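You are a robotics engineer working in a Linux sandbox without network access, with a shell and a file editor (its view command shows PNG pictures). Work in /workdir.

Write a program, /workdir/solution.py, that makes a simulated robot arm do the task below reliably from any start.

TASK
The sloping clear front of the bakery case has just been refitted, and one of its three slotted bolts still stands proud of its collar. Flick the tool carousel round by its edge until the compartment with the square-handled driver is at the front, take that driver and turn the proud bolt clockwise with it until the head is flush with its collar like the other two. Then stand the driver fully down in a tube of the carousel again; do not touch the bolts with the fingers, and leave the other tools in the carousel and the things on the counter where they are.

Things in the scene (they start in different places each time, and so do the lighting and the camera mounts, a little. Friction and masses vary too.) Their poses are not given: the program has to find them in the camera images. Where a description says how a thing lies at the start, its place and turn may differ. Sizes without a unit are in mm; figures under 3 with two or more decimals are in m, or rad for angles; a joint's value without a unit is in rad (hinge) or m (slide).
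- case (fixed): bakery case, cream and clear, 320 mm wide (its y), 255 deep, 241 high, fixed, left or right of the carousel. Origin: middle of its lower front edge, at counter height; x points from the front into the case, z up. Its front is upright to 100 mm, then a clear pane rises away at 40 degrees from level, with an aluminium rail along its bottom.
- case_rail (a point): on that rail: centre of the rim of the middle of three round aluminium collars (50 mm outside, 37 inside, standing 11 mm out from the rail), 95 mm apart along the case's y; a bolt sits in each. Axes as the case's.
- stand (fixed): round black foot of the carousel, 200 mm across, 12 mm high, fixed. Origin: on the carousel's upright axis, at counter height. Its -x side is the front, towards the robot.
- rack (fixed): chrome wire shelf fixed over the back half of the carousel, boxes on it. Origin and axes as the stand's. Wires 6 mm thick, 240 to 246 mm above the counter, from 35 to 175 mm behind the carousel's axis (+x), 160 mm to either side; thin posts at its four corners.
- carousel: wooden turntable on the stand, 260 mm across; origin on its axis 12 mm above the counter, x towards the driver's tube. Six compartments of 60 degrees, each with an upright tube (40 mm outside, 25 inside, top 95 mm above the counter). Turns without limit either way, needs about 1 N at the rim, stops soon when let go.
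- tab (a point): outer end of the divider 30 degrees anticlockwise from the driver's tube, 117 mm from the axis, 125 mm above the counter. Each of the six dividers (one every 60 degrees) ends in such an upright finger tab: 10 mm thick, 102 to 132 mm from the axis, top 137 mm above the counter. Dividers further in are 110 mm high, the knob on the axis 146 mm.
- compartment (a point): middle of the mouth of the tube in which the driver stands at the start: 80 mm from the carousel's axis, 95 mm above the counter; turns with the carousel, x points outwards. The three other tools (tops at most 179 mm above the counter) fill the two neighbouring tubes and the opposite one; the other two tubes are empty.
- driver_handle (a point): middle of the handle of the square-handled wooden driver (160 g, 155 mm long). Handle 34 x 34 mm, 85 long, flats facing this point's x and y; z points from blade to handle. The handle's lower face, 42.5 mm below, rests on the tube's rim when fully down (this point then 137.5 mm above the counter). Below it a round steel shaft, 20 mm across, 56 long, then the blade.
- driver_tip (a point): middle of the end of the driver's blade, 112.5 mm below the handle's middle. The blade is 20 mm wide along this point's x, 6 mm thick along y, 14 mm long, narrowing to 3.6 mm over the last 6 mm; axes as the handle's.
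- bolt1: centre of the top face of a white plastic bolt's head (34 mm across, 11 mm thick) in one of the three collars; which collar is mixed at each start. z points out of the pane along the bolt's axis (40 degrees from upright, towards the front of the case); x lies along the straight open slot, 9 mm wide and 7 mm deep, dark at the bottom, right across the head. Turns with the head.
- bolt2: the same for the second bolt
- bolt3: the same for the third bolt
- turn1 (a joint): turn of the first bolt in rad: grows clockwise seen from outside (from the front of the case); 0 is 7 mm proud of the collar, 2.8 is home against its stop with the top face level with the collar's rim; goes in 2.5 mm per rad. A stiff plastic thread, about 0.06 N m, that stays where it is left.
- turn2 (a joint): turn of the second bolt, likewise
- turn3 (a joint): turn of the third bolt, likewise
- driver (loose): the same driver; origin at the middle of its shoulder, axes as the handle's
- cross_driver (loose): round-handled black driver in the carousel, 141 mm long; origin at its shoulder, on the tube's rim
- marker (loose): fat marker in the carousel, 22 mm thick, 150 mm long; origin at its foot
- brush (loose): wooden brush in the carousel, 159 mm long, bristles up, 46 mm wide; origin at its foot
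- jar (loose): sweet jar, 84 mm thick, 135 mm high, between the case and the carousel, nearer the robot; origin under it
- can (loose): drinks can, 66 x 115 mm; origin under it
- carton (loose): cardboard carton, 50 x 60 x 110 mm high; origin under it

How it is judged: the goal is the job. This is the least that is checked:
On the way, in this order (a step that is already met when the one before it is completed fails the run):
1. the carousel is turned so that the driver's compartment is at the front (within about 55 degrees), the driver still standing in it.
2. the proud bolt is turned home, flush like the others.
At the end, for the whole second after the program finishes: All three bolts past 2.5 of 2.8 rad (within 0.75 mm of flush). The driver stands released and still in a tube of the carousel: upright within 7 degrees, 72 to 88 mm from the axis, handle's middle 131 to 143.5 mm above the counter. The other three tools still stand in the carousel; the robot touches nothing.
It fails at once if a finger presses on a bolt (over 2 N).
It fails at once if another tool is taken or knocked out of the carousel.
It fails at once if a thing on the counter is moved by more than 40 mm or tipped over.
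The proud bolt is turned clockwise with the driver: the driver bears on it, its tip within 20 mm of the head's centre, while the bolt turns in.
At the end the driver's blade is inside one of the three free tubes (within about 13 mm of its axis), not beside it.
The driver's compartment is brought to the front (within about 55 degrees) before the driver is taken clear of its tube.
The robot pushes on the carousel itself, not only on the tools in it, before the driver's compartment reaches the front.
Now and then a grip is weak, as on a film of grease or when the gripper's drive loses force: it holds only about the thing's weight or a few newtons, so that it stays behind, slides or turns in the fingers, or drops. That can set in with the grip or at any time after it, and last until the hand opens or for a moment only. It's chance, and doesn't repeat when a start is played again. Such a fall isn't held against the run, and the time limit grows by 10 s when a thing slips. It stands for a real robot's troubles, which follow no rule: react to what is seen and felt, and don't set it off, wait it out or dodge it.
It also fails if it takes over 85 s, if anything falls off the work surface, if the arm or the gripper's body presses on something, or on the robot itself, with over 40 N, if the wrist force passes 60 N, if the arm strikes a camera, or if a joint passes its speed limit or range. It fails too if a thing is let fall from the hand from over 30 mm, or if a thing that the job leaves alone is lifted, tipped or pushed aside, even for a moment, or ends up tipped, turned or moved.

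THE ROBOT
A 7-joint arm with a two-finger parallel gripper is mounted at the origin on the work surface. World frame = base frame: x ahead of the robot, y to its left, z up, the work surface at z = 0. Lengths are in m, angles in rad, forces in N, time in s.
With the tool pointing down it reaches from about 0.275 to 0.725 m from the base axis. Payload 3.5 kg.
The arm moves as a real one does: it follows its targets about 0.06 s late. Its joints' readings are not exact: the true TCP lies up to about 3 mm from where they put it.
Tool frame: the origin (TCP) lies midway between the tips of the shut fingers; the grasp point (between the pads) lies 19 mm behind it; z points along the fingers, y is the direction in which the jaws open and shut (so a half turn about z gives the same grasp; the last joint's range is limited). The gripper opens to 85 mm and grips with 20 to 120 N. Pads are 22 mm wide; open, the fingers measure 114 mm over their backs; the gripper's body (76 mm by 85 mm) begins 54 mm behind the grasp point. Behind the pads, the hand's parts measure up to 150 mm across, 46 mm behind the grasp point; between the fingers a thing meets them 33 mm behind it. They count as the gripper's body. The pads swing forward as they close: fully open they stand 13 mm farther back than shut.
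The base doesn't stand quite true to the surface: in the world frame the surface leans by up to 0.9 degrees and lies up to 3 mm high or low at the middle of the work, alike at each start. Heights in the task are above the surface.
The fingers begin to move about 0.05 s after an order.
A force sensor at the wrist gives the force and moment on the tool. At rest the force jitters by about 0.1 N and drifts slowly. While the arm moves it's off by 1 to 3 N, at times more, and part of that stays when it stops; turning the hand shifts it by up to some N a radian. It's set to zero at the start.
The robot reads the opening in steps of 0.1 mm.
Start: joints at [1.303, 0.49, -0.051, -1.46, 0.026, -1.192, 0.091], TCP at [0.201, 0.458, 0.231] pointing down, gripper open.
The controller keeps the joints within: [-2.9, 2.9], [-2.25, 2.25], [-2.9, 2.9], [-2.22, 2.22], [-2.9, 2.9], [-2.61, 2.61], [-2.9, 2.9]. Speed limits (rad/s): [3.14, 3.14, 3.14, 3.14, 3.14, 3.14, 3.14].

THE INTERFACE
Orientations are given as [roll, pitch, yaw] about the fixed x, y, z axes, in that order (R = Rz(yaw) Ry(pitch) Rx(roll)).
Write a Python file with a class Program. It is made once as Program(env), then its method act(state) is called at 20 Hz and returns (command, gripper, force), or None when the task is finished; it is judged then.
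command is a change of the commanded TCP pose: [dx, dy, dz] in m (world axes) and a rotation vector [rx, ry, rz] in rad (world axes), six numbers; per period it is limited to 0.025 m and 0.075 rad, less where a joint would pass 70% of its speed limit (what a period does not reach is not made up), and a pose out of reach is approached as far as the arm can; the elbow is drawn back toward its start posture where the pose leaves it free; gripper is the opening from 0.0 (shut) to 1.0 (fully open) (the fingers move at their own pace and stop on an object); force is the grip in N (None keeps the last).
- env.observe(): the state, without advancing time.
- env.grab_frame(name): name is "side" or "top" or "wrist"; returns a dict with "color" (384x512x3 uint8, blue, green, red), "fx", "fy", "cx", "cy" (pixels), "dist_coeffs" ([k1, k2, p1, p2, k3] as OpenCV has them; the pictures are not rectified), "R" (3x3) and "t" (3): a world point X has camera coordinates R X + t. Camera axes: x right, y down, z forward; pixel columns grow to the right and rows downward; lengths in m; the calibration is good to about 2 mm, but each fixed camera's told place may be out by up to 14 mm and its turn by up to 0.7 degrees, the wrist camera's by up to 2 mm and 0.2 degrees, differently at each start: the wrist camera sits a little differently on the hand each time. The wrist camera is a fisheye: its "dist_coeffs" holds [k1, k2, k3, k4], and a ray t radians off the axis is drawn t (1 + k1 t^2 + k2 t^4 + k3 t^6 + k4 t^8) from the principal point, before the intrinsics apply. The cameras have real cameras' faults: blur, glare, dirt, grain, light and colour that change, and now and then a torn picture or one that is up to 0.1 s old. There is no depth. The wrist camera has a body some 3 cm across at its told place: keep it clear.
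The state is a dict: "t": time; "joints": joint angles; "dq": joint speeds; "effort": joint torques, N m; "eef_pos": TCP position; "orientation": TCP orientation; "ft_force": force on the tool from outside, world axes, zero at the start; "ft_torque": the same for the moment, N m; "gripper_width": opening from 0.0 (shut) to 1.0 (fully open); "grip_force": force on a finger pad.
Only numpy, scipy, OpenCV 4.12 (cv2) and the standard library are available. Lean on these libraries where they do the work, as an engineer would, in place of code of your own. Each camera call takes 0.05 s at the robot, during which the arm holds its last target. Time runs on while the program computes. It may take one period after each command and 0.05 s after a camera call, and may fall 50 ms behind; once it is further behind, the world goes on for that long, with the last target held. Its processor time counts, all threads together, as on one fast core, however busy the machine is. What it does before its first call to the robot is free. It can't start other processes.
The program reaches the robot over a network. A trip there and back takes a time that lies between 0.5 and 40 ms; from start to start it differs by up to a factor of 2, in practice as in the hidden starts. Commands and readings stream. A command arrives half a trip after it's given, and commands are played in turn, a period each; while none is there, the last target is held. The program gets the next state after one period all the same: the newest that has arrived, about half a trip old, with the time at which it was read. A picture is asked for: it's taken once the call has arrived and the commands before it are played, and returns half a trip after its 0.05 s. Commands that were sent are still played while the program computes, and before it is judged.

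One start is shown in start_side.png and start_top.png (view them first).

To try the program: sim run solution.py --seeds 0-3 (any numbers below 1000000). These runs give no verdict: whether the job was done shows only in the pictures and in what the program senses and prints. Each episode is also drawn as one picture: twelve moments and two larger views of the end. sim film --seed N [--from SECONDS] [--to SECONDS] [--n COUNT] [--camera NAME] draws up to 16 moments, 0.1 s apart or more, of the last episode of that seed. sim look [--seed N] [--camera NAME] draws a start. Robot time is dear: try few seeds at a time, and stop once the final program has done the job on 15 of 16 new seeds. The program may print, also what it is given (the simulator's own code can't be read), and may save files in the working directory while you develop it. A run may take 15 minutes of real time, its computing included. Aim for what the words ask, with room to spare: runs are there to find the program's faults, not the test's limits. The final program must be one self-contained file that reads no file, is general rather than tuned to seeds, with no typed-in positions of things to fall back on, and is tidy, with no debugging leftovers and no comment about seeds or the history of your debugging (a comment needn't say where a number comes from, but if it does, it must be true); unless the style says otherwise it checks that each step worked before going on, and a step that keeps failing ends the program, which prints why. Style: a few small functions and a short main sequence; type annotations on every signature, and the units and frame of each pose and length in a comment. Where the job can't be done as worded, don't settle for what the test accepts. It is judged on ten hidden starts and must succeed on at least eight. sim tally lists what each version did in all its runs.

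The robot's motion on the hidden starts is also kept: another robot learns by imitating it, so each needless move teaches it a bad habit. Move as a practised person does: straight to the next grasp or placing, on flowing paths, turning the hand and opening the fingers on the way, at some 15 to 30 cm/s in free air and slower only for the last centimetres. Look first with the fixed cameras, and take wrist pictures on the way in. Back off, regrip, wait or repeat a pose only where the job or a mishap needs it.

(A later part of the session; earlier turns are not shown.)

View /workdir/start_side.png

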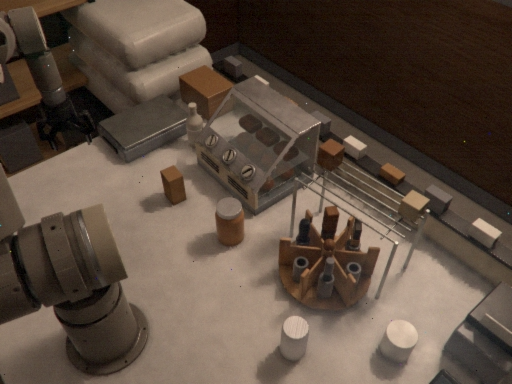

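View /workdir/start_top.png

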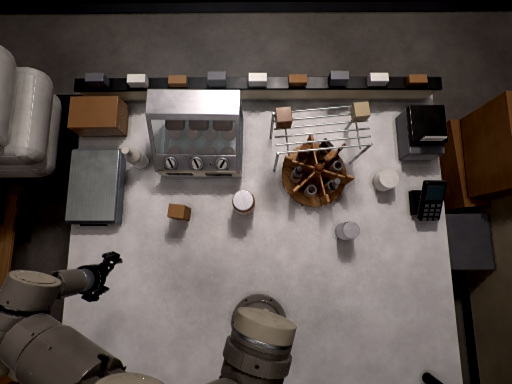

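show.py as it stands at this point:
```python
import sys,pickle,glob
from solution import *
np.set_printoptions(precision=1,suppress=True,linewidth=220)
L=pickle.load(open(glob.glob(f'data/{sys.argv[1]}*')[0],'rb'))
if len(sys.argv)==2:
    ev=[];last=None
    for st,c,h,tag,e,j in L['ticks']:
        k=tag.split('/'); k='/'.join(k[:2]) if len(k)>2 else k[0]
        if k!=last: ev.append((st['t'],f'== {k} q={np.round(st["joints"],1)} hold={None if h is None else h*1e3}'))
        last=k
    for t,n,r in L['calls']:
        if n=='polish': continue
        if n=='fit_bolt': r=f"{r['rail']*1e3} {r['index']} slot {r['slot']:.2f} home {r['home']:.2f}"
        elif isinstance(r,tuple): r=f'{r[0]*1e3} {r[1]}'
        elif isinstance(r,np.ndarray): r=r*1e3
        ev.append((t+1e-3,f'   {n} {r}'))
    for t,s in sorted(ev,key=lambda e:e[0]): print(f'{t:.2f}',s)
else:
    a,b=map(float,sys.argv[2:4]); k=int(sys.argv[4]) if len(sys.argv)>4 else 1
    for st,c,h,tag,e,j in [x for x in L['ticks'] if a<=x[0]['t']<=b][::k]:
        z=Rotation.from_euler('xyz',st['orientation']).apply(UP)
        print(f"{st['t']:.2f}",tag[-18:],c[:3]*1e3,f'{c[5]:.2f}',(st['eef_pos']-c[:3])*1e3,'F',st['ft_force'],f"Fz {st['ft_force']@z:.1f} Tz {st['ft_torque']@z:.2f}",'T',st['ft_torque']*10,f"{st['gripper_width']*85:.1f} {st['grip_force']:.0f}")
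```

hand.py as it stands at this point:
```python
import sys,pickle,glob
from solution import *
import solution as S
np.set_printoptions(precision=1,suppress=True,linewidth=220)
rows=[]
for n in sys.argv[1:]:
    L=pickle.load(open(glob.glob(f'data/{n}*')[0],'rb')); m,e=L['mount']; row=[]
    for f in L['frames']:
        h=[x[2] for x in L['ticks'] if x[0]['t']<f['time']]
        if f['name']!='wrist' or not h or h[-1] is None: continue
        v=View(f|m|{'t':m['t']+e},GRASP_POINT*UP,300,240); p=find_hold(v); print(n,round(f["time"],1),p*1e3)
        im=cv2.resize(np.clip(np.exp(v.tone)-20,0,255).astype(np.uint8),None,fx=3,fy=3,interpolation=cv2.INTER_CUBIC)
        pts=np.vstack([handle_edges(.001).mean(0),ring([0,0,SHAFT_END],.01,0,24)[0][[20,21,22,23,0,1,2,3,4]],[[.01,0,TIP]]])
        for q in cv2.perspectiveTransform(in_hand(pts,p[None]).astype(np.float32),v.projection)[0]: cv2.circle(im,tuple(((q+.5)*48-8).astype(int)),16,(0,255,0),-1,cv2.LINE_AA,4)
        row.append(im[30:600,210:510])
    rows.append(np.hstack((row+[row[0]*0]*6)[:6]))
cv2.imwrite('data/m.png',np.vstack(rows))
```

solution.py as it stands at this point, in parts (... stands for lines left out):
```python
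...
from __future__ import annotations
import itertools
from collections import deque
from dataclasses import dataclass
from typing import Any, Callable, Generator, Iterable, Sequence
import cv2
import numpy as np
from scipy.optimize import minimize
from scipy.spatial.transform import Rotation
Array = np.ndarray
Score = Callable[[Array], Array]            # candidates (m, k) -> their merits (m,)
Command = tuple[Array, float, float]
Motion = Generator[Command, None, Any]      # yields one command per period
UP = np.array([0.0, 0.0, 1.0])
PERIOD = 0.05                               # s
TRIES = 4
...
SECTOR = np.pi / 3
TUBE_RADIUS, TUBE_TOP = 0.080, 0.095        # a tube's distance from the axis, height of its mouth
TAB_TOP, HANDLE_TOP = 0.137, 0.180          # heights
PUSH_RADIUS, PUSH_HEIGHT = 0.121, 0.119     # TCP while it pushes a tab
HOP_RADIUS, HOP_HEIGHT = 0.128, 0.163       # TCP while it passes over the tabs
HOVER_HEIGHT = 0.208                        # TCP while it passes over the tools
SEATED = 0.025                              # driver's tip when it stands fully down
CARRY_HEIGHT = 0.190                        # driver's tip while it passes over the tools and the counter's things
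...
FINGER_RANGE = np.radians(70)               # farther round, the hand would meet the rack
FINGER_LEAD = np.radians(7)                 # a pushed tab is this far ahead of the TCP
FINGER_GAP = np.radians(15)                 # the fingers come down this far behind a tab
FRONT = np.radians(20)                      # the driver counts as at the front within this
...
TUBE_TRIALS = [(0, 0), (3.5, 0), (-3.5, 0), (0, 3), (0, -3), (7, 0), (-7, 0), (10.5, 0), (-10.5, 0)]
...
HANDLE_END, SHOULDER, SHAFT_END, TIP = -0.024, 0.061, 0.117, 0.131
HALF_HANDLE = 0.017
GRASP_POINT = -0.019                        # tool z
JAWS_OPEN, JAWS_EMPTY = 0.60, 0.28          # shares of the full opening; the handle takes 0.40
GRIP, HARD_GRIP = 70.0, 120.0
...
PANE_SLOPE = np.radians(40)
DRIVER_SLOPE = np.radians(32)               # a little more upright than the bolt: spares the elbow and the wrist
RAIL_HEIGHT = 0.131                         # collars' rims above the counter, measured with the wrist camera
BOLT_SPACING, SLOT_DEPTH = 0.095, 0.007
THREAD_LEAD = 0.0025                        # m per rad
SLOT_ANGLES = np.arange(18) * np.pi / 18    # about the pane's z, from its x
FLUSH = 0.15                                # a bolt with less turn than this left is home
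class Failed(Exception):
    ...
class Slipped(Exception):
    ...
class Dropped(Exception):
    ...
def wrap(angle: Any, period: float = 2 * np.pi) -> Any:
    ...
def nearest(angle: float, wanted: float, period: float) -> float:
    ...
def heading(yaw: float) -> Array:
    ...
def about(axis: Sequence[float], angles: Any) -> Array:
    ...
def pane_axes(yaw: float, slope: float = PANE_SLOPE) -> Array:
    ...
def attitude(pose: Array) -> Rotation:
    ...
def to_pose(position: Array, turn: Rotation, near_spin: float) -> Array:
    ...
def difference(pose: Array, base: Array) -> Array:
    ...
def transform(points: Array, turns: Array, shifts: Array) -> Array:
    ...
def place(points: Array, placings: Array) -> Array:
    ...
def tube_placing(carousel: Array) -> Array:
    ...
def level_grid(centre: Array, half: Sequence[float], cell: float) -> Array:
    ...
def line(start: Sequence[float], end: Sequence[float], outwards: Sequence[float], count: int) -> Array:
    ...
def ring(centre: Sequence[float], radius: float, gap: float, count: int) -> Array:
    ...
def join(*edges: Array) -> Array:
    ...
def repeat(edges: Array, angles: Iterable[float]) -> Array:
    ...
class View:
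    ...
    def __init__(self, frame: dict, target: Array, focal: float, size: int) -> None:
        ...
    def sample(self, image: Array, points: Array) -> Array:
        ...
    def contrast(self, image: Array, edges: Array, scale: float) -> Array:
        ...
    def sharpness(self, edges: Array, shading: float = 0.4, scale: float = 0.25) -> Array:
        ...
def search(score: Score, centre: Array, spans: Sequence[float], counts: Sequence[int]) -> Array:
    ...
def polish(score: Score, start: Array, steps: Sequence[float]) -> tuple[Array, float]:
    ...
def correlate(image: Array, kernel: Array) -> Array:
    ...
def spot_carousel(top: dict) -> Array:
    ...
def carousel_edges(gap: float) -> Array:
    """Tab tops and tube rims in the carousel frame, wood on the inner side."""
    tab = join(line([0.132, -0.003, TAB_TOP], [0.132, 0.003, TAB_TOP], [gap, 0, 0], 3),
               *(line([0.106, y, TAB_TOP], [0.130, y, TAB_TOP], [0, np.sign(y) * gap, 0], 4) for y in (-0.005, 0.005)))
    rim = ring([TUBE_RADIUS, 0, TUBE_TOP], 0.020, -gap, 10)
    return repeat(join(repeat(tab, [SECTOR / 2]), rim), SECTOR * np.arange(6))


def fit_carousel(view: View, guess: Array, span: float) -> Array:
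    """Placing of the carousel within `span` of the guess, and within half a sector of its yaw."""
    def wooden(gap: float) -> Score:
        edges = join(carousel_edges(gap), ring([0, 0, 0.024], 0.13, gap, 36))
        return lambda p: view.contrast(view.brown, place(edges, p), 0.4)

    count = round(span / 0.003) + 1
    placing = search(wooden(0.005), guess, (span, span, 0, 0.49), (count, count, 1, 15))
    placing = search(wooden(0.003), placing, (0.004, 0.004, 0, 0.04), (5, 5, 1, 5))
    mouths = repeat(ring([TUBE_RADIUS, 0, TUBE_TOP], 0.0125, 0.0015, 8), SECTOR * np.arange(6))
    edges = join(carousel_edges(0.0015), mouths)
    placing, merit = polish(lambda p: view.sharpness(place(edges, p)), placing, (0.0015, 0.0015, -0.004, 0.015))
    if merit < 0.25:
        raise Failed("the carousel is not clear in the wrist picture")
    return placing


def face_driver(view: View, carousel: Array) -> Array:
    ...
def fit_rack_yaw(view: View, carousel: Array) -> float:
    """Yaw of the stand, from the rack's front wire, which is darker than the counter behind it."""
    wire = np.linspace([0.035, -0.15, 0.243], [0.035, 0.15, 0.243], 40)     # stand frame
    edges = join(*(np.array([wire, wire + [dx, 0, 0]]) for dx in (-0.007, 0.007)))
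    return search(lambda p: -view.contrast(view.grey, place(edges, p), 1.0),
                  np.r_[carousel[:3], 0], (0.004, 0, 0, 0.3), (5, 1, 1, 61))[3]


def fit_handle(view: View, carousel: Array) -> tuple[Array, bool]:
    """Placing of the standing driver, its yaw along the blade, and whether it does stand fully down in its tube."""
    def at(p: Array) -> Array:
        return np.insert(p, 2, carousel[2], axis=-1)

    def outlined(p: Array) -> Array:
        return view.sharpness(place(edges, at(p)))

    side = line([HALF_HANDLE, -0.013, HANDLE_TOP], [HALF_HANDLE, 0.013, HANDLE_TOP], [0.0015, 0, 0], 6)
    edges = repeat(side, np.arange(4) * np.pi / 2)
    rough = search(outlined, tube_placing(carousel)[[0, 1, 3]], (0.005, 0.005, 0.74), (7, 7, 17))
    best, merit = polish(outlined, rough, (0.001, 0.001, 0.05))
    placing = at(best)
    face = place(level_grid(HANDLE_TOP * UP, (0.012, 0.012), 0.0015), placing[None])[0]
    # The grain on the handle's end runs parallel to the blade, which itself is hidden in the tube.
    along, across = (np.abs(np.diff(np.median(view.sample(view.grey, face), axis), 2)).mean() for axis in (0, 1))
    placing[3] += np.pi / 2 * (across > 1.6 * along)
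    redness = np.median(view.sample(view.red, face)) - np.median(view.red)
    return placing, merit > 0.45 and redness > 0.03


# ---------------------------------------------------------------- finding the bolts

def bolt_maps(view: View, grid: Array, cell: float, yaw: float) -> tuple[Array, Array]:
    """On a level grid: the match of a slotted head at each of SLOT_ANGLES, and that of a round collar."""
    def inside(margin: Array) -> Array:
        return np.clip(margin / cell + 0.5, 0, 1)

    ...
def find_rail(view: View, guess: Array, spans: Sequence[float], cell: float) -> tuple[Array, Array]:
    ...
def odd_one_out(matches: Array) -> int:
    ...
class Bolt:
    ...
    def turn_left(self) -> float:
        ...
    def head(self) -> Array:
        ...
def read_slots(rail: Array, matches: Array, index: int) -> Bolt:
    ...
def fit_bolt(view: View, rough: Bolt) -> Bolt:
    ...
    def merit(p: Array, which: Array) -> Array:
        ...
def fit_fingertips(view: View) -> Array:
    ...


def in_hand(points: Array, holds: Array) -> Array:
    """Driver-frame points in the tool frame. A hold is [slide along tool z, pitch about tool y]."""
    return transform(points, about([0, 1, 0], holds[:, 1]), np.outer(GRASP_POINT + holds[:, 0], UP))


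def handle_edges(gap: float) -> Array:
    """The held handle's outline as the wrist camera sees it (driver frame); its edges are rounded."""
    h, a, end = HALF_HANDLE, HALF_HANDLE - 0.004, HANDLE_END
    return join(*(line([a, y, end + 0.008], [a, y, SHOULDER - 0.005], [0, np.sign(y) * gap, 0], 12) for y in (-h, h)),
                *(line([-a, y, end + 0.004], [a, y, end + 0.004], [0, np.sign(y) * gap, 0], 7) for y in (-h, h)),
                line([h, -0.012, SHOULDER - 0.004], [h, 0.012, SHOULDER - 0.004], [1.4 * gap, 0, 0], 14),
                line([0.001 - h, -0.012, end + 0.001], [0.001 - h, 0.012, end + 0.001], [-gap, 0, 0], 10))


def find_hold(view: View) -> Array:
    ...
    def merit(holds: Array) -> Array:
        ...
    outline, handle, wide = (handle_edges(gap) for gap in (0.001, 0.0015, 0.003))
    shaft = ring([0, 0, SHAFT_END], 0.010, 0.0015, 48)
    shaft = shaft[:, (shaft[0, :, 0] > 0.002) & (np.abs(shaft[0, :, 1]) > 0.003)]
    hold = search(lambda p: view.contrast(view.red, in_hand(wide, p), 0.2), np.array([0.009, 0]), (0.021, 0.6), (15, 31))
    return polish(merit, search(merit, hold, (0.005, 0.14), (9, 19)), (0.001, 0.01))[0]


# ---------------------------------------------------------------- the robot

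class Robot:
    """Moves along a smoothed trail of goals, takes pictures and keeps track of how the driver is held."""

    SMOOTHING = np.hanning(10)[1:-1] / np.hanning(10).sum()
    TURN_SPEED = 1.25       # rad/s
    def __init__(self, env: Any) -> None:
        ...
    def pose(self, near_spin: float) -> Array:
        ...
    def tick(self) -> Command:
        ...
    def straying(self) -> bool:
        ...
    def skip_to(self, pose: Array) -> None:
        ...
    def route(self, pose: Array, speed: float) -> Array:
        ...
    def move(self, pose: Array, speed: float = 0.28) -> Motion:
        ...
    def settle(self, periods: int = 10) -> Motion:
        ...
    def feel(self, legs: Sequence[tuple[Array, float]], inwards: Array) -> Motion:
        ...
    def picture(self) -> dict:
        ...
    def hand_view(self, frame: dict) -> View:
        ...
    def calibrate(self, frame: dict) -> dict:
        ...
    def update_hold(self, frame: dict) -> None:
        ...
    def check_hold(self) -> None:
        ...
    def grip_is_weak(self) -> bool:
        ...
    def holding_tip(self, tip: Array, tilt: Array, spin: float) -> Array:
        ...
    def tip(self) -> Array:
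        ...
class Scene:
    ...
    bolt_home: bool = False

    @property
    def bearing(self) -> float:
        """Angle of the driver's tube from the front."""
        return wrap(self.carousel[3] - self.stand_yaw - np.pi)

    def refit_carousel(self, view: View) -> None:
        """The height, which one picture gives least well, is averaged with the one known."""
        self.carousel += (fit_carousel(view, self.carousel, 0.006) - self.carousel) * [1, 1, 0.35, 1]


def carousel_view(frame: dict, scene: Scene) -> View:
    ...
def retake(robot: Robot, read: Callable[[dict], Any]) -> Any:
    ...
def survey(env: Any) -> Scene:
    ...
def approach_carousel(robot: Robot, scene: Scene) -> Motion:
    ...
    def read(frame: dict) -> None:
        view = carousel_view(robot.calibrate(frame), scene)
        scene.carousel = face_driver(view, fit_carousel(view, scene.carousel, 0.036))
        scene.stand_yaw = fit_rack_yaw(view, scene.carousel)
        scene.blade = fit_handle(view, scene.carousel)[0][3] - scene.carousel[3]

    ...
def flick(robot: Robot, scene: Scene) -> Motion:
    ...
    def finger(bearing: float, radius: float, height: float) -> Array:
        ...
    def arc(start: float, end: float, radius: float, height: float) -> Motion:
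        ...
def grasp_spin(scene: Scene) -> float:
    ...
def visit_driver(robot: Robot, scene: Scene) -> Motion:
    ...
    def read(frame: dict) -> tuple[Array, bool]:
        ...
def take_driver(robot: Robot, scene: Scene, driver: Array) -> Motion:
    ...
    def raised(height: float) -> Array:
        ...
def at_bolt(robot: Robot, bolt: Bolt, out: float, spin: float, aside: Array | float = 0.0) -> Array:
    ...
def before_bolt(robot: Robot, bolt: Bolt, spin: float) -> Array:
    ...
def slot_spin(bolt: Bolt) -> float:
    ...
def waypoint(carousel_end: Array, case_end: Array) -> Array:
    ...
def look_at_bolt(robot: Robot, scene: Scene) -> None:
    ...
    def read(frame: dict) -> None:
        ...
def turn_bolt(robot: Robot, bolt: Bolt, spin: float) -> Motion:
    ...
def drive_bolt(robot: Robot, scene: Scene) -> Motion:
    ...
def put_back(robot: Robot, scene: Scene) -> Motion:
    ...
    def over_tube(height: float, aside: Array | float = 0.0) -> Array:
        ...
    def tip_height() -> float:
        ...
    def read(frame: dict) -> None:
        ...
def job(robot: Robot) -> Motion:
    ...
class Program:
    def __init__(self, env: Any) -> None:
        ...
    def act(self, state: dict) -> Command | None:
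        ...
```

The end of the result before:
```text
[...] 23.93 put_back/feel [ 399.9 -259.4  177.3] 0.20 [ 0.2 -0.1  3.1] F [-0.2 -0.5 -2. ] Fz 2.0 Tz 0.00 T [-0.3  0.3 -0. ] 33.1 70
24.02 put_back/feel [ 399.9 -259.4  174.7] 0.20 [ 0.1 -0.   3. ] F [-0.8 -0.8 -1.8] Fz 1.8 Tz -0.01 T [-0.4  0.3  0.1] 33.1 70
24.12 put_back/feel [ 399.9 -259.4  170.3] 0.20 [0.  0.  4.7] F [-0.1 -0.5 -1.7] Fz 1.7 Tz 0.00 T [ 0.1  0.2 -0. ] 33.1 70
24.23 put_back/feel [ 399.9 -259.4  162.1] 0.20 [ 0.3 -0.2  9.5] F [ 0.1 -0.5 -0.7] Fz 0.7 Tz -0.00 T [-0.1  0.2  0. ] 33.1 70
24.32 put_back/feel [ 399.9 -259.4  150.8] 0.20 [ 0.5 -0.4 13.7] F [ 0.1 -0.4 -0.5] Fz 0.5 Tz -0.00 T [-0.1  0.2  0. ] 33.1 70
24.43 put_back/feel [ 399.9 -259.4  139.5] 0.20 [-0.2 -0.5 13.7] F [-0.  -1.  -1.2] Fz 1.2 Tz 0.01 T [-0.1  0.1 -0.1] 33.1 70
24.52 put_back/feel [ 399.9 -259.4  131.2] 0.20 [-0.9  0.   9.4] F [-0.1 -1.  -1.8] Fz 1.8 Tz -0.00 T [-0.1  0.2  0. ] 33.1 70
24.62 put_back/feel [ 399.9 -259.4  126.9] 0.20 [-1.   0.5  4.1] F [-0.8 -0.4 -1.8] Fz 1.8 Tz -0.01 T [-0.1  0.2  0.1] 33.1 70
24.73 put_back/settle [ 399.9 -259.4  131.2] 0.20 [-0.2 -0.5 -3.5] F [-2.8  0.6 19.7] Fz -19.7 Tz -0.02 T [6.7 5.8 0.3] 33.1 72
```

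```bash
cd /workdir; python3 show.py r_550_-270 26.2 31 2 | cut -c1-175; python3 hand.py r_550_-270 r_470_-280 r_480_225 r_480_270 >/dev/null
```

View /workdir/data/m.png

```text
26.23 put_back/settle [ 476.2 -278.7  226.9] 0.06 [ 1.9  0.6 -1.6] F [ 0.3  0.2 -2.5] Fz 2.5 Tz 0.01 T [-0.1 -0.  -0.1] 33.1 70
26.41 put_back/feel [ 476.2 -278.6  226.2] 0.06 [ 1.6 -0.2  0.7] F [ 0.1 -0.3 -1.6] Fz 1.6 Tz -0.00 T [-0.3  0.1  0. ] 33.1 70
26.51 put_back/feel [ 476.3 -278.3  222.9] 0.06 [ 1.3 -0.8  3.6] F [ 0.1 -0.3 -1.8] Fz 1.8 Tz -0.01 T [-0.2  0.2  0.1] 33.1 70
26.61 put_back/feel [ 476.6 -277.6  216.1] 0.06 [ 1.2 -1.2  7.7] F [ 0.5 -0.6 -1.4] Fz 1.4 Tz -0.01 T [ 0.2 -0.1  0.1] 33.1 70
26.71 put_back/feel [ 476.8 -277.   208.9] 0.06 [ 0.4 -1.8  8.7] F [ 0.2 -0.5 -1.2] Fz 1.2 Tz 0.00 T [-0.2  0.3 -0. ] 33.1 70
26.81 put_back/feel [ 477.  -276.7  204. ] 0.06 [-0.7 -1.   5.7] F [ 0.9 -0.5 -2.1] Fz 2.2 Tz -0.00 T [-0.1  0.7  0. ] 33.1 70
26.91 put_back/feel [ 477.  -276.6  201.2] 0.06 [-1.  -0.2  3.1] F [ 0.1 -0.3 -2.3] Fz 2.3 Tz -0.01 T [-0.2  0.8  0.1] 33.1 70
27.01 put_back/feel [ 477.  -276.6  198.7] 0.06 [0.2 0.3 2.8] F [ 0.2 -0.3 -2.2] Fz 2.2 Tz 0.02 T [-0.3  0.6 -0.2] 33.1 70
27.11 put_back/feel [ 477.  -276.6  196.3] 0.06 [1.5 0.8 3.4] F [ 0.6 -0.3 -2.2] Fz 2.2 Tz 0.01 T [ 0.2  0.3 -0. ] 33.1 70
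27.21 put_back/move [ 477.  -276.6  198.8] 0.06 [ 1.4  0.3 -0.6] F [-0.7  1.7  8.8] Fz -8.8 Tz -0.01 T [7.  1.6 0.5] 33.1 71
27.31 put_back/move [ 477.  -276.6  200. ] 0.06 [ 1.3 -0.9 -2. ] F [ 1.9 -1.7  6.5] Fz -6.4 Tz 0.01 T [-2.4 -7.7 -0.2] 33.1 71
27.41 put_back/move [ 477.  -276.6  203.7] 0.06 [-0.4  0.5 -4.8] F [ 0.3 -0.3 -2.4] Fz 2.4 Tz 0.00 T [-0.2  0.2 -0. ] 33.1 70
27.51 put_back/move [ 477.5 -276.6  207.7] 0.06 [-1.7  1.  -6.6] F [-0.1 -0.  -2.8] Fz 2.8 Tz 0.01 T [-0.1  0.8 -0.1] 33.1 70
27.61 put_back/settle [ 478.7 -276.5  208.8] 0.06 [-1.7  0.1 -2.1] F [ 1.3 -0.7 -2. ] Fz 2.1 Tz 0.00 T [-0.   0.7 -0. ] 33.1 70
27.71 put_back/settle [ 480.  -276.4  207.9] 0.06 [-0.8 -0.6  1.6] F [ 0.4 -1.2 -1.4] Fz 1.4 Tz 0.01 T [-0.3  0.4 -0.1] 33.1 70
27.81 put_back/settle [ 480.5 -276.4  207.5] 0.06 [-0.2  0.1  1.4] F [-0.3 -0.7 -2.5] Fz 2.5 Tz 0.00 T [ 0.1  1.  -0. ] 33.1 70
27.91 put_back/feel [ 480.5 -276.4  207.2] 0.06 [0.4 0.2 1.3] F [ 0.1 -0.6 -2. ] Fz 2.0 Tz 0.01 T [-0.2  0.7 -0.1] 33.1 70
28.01 put_back/feel [ 480.5 -276.4  205.9] 0.06 [ 0.9 -0.4  2.3] F [ 0.3 -0.8 -1.8] Fz 1.9 Tz 0.01 T [-0.2  0.4 -0.1] 33.1 70
28.11 put_back/feel [ 480.5 -276.4  203.7] 0.06 [ 0.3 -0.3  2.7] F [ 0.1 -0.6 -2.3] Fz 2.3 Tz 0.01 T [-0.1  0.7 -0.1] 33.1 70
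28.21 put_back/feel [ 480.5 -276.4  201.2] 0.06 [-0.1 -0.   2.8] F [ 0.1 -0.8 -2. ] Fz 2.0 Tz 0.00 T [-0.1  0.7 -0. ] 33.1 70
28.31 put_back/feel [ 480.5 -276.4  198.7] 0.06 [-0.3  0.1  2.3] F [ 0.2 -0.1 -2.3] Fz 2.3 Tz 0.00 T [-0.1  0.5 -0. ] 33.1 70
28.41 put_back/move [ 480.5 -276.4  201.2] 0.06 [-0.3  0.1 -2.8] F [-0.5  1.   8.5] Fz -8.5 Tz 0.00 T [2.8 0.8 0.1] 33.1 71
28.51 put_back/move [ 480.5 -276.4  202.6] 0.06 [-0.3 -0.4 -4.2] F [1.  0.1 6. ] Fz -5.9 Tz 0.00 T [-0.4 -2.1 -0. ] 33.1 71
28.61 put_back/move [ 480.2 -276.4  206. ] 0.06 [-1.1  0.6 -6.8] F [ 0.8 -0.4 -2.7] Fz 2.7 Tz -0.00 T [-0.   0.3  0. ] 33.1 70
28.71 put_back/move [ 478.9 -276.5  208.8] 0.06 [ 0.3  0.9 -6.4] F [-0.1  0.1 -2.5] Fz 2.5 Tz -0.00 T [0.  0.6 0. ] 33.1 70
28.81 put_back/settle [ 476.3 -276.7  208.8] 0.06 [ 3.2  0.1 -1. ] F [ 0.1 -0.3 -1.5] Fz 1.5 Tz 0.01 T [-0.   0.5 -0.1] 33.1 70
28.91 put_back/settle [ 474.2 -276.8  207.8] 0.06 [ 4.  -0.6  2.4] F [ 0.4 -0.4 -1.7] Fz 1.8 Tz 0.01 T [-0.2  0.6 -0.1] 33.1 70
29.01 put_back/settle [ 473.5 -276.8  207.4] 0.06 [ 1.2 -0.2  0.6] F [ 0.4 -0.5 -2.4] Fz 2.4 Tz 0.01 T [-0.1  0.9 -0.1] 33.1 70
29.11 put_back/feel [ 473.5 -276.8  207.2] 0.06 [-0.2  0.2 -0.5] F [ 0.1 -0.  -2.1] Fz 2.1 Tz 0.01 T [ 0.   0.9 -0.1] 33.1 70
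29.21 put_back/feel [ 473.5 -276.8  205.9] 0.06 [0.5 0.1 0.9] F [-0.3 -0.2 -2.1] Fz 2.1 Tz 0.00 T [-0.   0.6 -0. ] 33.1 70
29.31 put_back/feel [ 473.5 -276.8  203.7] 0.06 [ 0.7 -0.1  2.5] F [-0.  -0.2 -1.3] Fz 1.3 Tz 0.01 T [-0.2  0.6 -0.1] 33.1 70
29.41 put_back/feel [ 473.5 -276.8  201.2] 0.06 [ 0.4 -0.   3.4] F [ 0.5 -0.4 -1.3] Fz 1.3 Tz -0.01 T [-0.1  0.6  0.1] 33.1 70
29.51 put_back/feel [ 473.5 -276.8  198.7] 0.06 [ 0.4 -0.1  4. ] F [ 0.2 -0.5 -1.7] Fz 1.7 Tz 0.00 T [-0.2  0.5 -0. ] 33.1 70
29.61 put_back/feel [ 473.5 -276.8  196.3] 0.06 [0.2 0.  3.4] F [ 0.2  0.1 -2. ] Fz 2.0 Tz 0.00 T [-0.   0.7 -0. ] 33.1 70
29.71 put_back/feel [ 473.5 -276.8  193.9] 0.06 [0.  0.  2.9] F [ 0.3 -0.7 -1.7] Fz 1.7 Tz -0.00 T [-1.   1.4 -0. ] 33.1 70
29.81 put_back/feel [ 473.5 -276.8  191.4] 0.06 [-0.2 -0.1  2.6] F [-0.5 -0.9 -1.9] Fz 1.9 Tz 0.02 T [-1.5  1.9 -0.3] 33.1 70
29.91 put_back/feel [ 473.5 -276.8  189. ] 0.06 [-0.2 -0.2  2.6] F [ 0.4 -1.6 -1.1] Fz 1.2 Tz 0.02 T [-2.8  2.6 -0.3] 33.1 70
30.01 put_back/feel [ 473.5 -276.8  186.6] 0.06 [-0.3 -0.2  2.6] F [-0.7 -1.6 -1.3] Fz 1.3 Tz 0.01 T [-3.8  3.7 -0.2] 33.1 70
30.11 put_back/feel [ 473.5 -276.8  184.1] 0.06 [-0.2 -0.2  2.5] F [-0.9 -2.  -1.1] Fz 1.0 Tz 0.00 T [-4.5  4.3 -0.2] 33.1 70
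30.21 put_back/move [ 473.5 -276.8  186.6] 0.06 [ 0.  -0.3 -1.8] F [-2.9  0.5 12.5] Fz -12.6 Tz 0.00 T [ 4.1 10.5  0.2] 33.1 72
30.31 put_back/move [ 473.5 -276.8  188.1] 0.06 [-0.2 -0.8 -3.3] F [-1.7 -1.9 11.2] Fz -11.3 Tz -0.00 T [-2.6  4.3 -0.1] 33.1 72
30.41 put_back/move [ 473.5 -276.8  192.3] 0.06 [-0.6  0.4 -7.1] F [ 0.2 -2.6 -2.4] Fz 2.4 Tz 0.01 T [-5.5  0.5 -0.4] 33.1 70
30.51 put_back/move [ 473.5 -276.8  198.8] 0.06 [ -0.9   1.7 -10.7] F [ 0.1 -0.5 -3.8] Fz 3.8 Tz -0.00 T [-1.2 -0.6 -0. ] 33.1 70
30.61 put_back/move [ 473.7 -276.7  205.1] 0.06 [-0.4  0.8 -9. ] F [ 0.  -1.2 -1.8] Fz 1.8 Tz 0.00 T [-0.1  0.6 -0. ] 33.1 70
30.71 put_back/settle [ 474.5 -275.9  208.5] 0.06 [-0.3 -1.  -4.1] F [ 0.7 -0.6 -0.7] Fz 0.8 Tz -0.00 T [-0.2  0.6  0. ] 33.1 70
30.81 put_back/settle [ 475.8 -274.6  208.4] 0.06 [-0.7 -2.   0.6] F [-0.2  0.1 -1.3] Fz 1.3 Tz -0.00 T [-0.1  0.5  0. ] 33.1 70
30.91 put_back/settle [ 476.7 -273.8  207.6] 0.06 [-1.  -1.9  1.4] F [-0.3 -0.9 -2.1] Fz 2.1 Tz 0.01 T [-0.4  0.9 -0.1] 33.1 70
```

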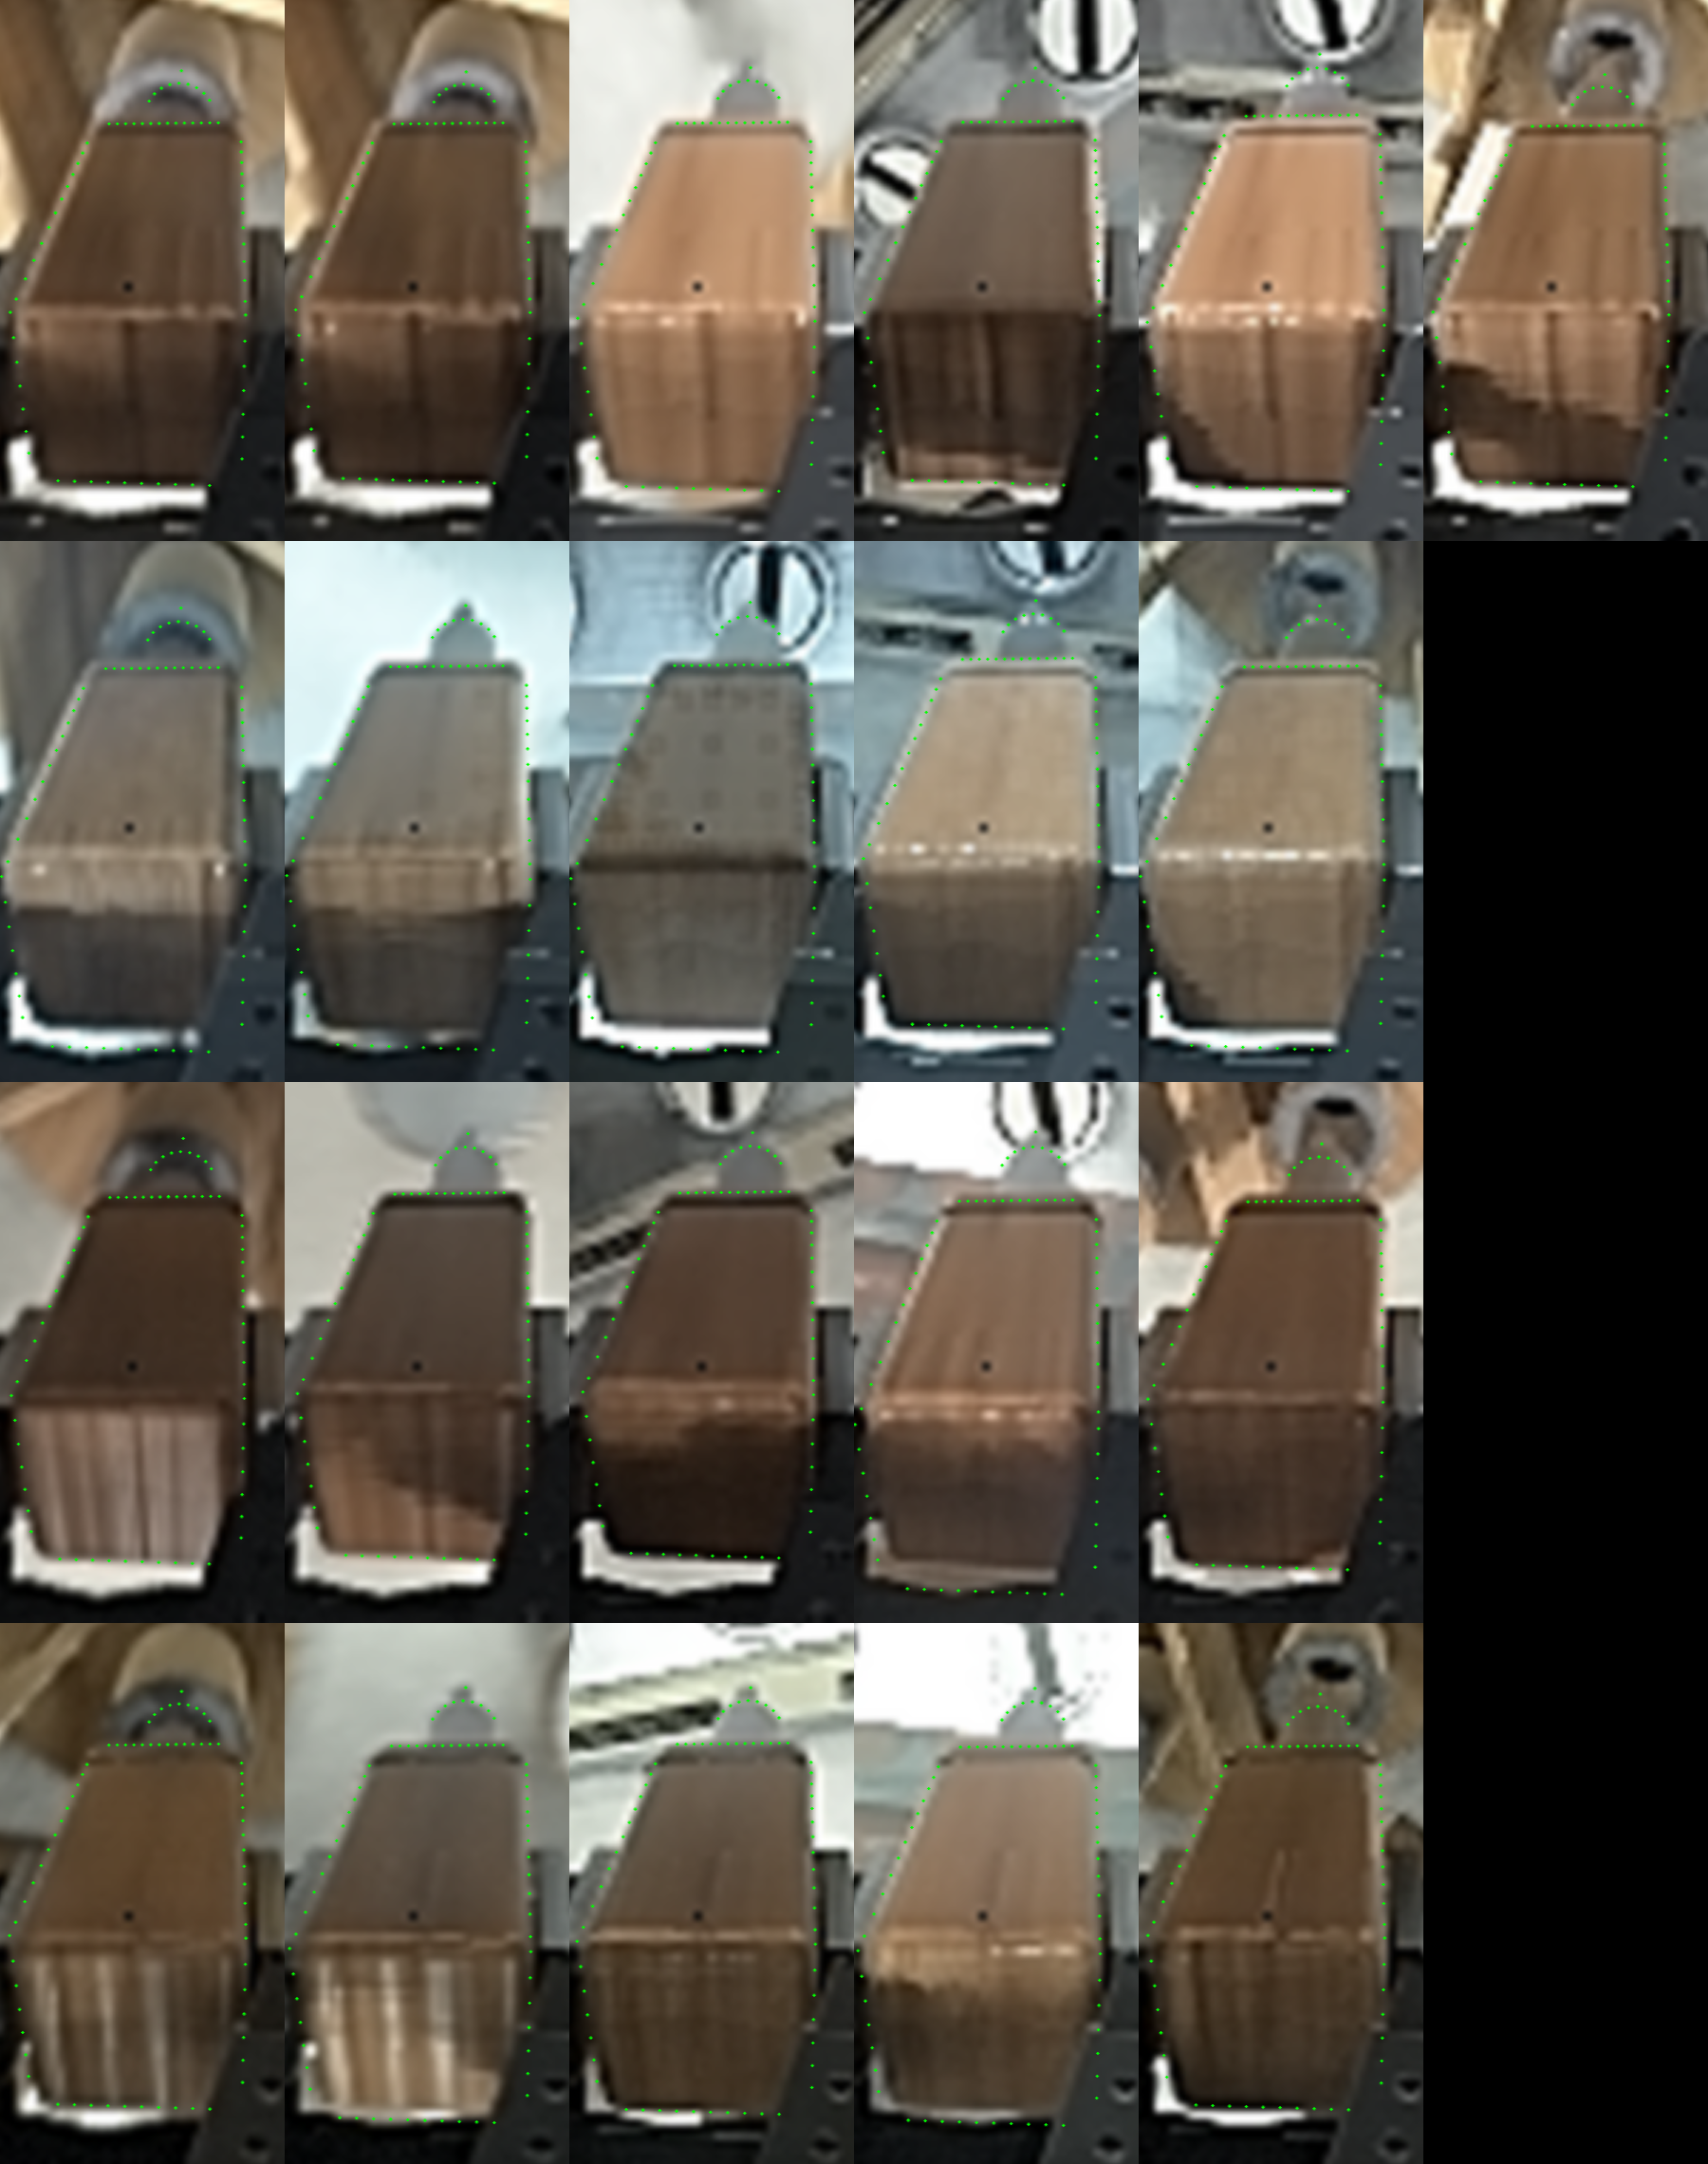

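```bash
cd /workdir; python3 - <<'E'
s=open('solution.py').read()
def rep(a,b):
    global s
    assert s.count(a)==1,(s.count(a),a)
    s=s.replace(a,b)
def cut(a,b,new):
    global s
    i=s.index(a); j=s.index(b,i); s=s[:i]+new+s[j:]
cut('def handle_edges','# ---------------------------------------------------------------- the robot','''def handle_edges(gap: float) -> tuple[Array, Array]:
    """The held handle's outline in the wrist picture (driver frame): sides and shoulder, then its end by the palm."""
    h, a, end = HALF_HANDLE, HALF_HANDLE - 0.004, HANDLE_END        # its corners are rounded
    body = join(*(line([a, y, end + 0.008], [a, y, SHOULDER - 0.005], [0, np.sign(y) * gap, 0], 12) for y in (-h, h)),
                *(line([-a, y, end + 0.004], [a, y, end + 0.004], [0, np.sign(y) * gap, 0], 7) for y in (-h, h)),
                line([h, -0.012, SHOULDER - 0.004], [h, 0.012, SHOULDER - 0.004], [1.4 * gap, 0, 0], 14))
    return body, line([0.001 - h, -0.010, end + 0.001], [0.001 - h, 0.012, end + 0.001], [-gap, 0, 0], 10)


def find_hold(view: View) -> Array:
    """The hold that a picture in the tool frame shows, however far the driver has slipped."""
    def merit(holds: Array) -> Array:
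        return (view.sharpness(in_hand(body, holds), 0.7, 0.5) + 0.3 * view.sharpness(in_hand(shaft, holds), 0.7, 0.5)
                + 0.7 * view.contrast(view.red, in_hand(near, holds), 0.2)
                - 0.2 * view.contrast(view.grey, in_hand(end, holds), 0.5))

    (body, end), near, wide = handle_edges(0.001), join(*handle_edges(0.0015)), join(*handle_edges(0.003))
    shaft = ring([0, 0, SHAFT_END], 0.010, 0.0015, 48)
    shaft = shaft[:, (shaft[0, :, 0] > 0.002) & (np.abs(shaft[0, :, 1]) > 0.003)]
    hold = search(lambda p: view.contrast(view.red, in_hand(wide, p), 0.2), np.array([0.009, 0]), (0.021, 0.6), (15, 31))
    return polish(merit, search(merit, hold, (0.007, 0.14), (11, 19)), (0.001, 0.01))[0]


''')
rep('''# ---------------------------------------------------------------- finding the bolts''','''def fit_mouth(view: View, carousel: Array) -> Array:
    """The driver's empty tube at counter height, from its own rim."""
    def outlined(p: Array) -> Array:
        return view.sharpness(place(edges, np.insert(p, [2, 2], tube[2:], axis=1)), 0.7, 0.4)

    tube = tube_placing(carousel)
    edges = join(*(ring(TUBE_TOP * UP, radius, 0.0015, 32) for radius in (0.0125, 0.020)))
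    return np.r_[polish(outlined, search(outlined, tube[:2], (0.004, 0.004), (9, 9)), (0.0005, 0.0005))[0], tube[2]]


# ---------------------------------------------------------------- finding the bolts''')
open('solution.py','w').write(s)
E
sed -i 's/handle_edges(.001).mean(0)/join(*handle_edges(.001)).mean(0)/' hand.py
cat > t17.py <<'E'
import sys,pickle,glob
from solution import *
np.set_printoptions(precision=1,suppress=True,linewidth=250)
ims=[]
for n in sorted(glob.glob('data/r_*')):
    L=pickle.load(open(n,'rb')); m,e=L['mount']; row=[]
    for f in L['frames']:
        h=[x for x in L['ticks'] if x[0]['t']<f['time']]
        if f['name']=='wrist' and h and h[-1][2] is not None:
            row.append(find_hold(View(f|m|{'t':m['t']+e},GRASP_POINT*UP,300,240))*1e3)
            if h[-1][3].startswith('put_back'):
                c=[x[2] for x in L['calls'] if x[1]=='fit_carousel' and x[0]==f['time']][0]; v=View(f|{'t':f['t']+e},c[:3]+.1*UP,220,400); t=fit_mouth(v,c)
                hs=[x[2][0][:2] for x in L['calls'] if x[1]=='fit_handle'][1:]
                print('   mouth-global',(t-tube_placing(c)[:3])[:2]*1e3,'handles-mouth',*((np.array(hs)-t[:2])*1e3))
                im=v.sample(np.clip(np.exp(v.tone)-20,0,255).astype(np.uint8),level_grid(t+TUBE_TOP*UP,(.03,.03),.0002))
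                for r in(62,100): cv2.circle(im,(150,150),r,(0,255,0),1)
                ims.append(im)
    print(n,*np.array(row).T)
ims+=[ims[0]*0]*4
cv2.imwrite('data/m.png',np.vstack([np.hstack(ims[i:i+4]) for i in range(0,len(ims)-4,4)]))
E
python3 t17.py
```

View /workdir/data/m.png

```text
   mouth-global [-0.6 -0.1] handles-mouth [ 0.3 -1. ]
data/r_470_-280_111.pkl [-2.3 -3.5 -3.5 -2.6 -3.3] [-20.3 -26.5 -17.8 -10.1  -5.3]
   mouth-global [-0.1  1. ] handles-mouth [ 1.4 -1.1] [-0.  -1.2]
data/r_475_175_110.pkl [-3.  -2.6 -2.9 -6.2 -2.9] [ -1.3 -10.3 -12.8   3.7  -6.5]
   mouth-global [-1.4 -0.6] handles-mouth [ 3.3 -1.2] [ 0.8 -0.7]
data/r_480_225_84.pkl [-1.3 -0.3 -0.  -2.3 -3. ] [-6.8  2.2  4.4  1.5  5.2]
   mouth-global [ 0.7 -0.7] handles-mouth [-0.3  1.4] [-0.3 -0.1]
data/r_480_270_107.pkl [-2.  -2.4 -2.3 -2.4 -2.5] [-25.  -19.9 -16.8 -26.3 -27.8]
   mouth-global [-0.4 -1. ] handles-mouth [1.4 0.5] [ 2. -2.]
data/r_515_-245_128.pkl [-1.6 -1.9 -1.9 -1.9 -1.8] [-27.6 -23.5 -14.2 -11.5 -12.1]
   mouth-global [-0.4  1.4] handles-mouth [ 1.1 -2.1] [ 1.6 -3.9]
data/r_515_100_90.pkl [-1.5 -1.8 -2.  -1.  -1.2] [-29.  -20.5 -14.7 -25.2 -19.9]
   mouth-global [-2.1 -0.2] handles-mouth [ 3.1 -2.5] [ 3.4 -3.3] [ 4.5 -2.1]
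data/r_520_-210_138.pkl [-1.6 -1.8 -1.8 -1.3 -1.4 -1.9] [-32.5 -19.9  -9.1  -8.6 -11.4  -0. ]
   mouth-global [-1.4 -0.1] handles-mouth [ 1.4 -4.9] [ 2.4 -3.9]
data/r_550_-270_105.pkl [-2.5 -2.2 -3.5 -2.1 -3.1 -2.8] [-35.4 -37.9 -26.2 -30.    4.2 -42.8]
```

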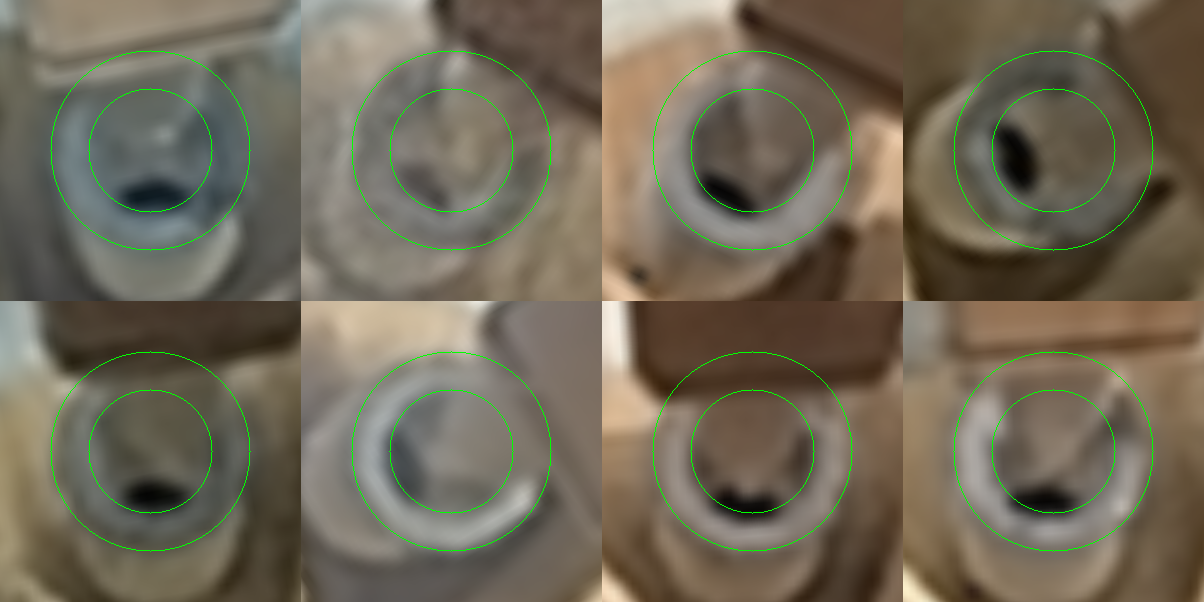

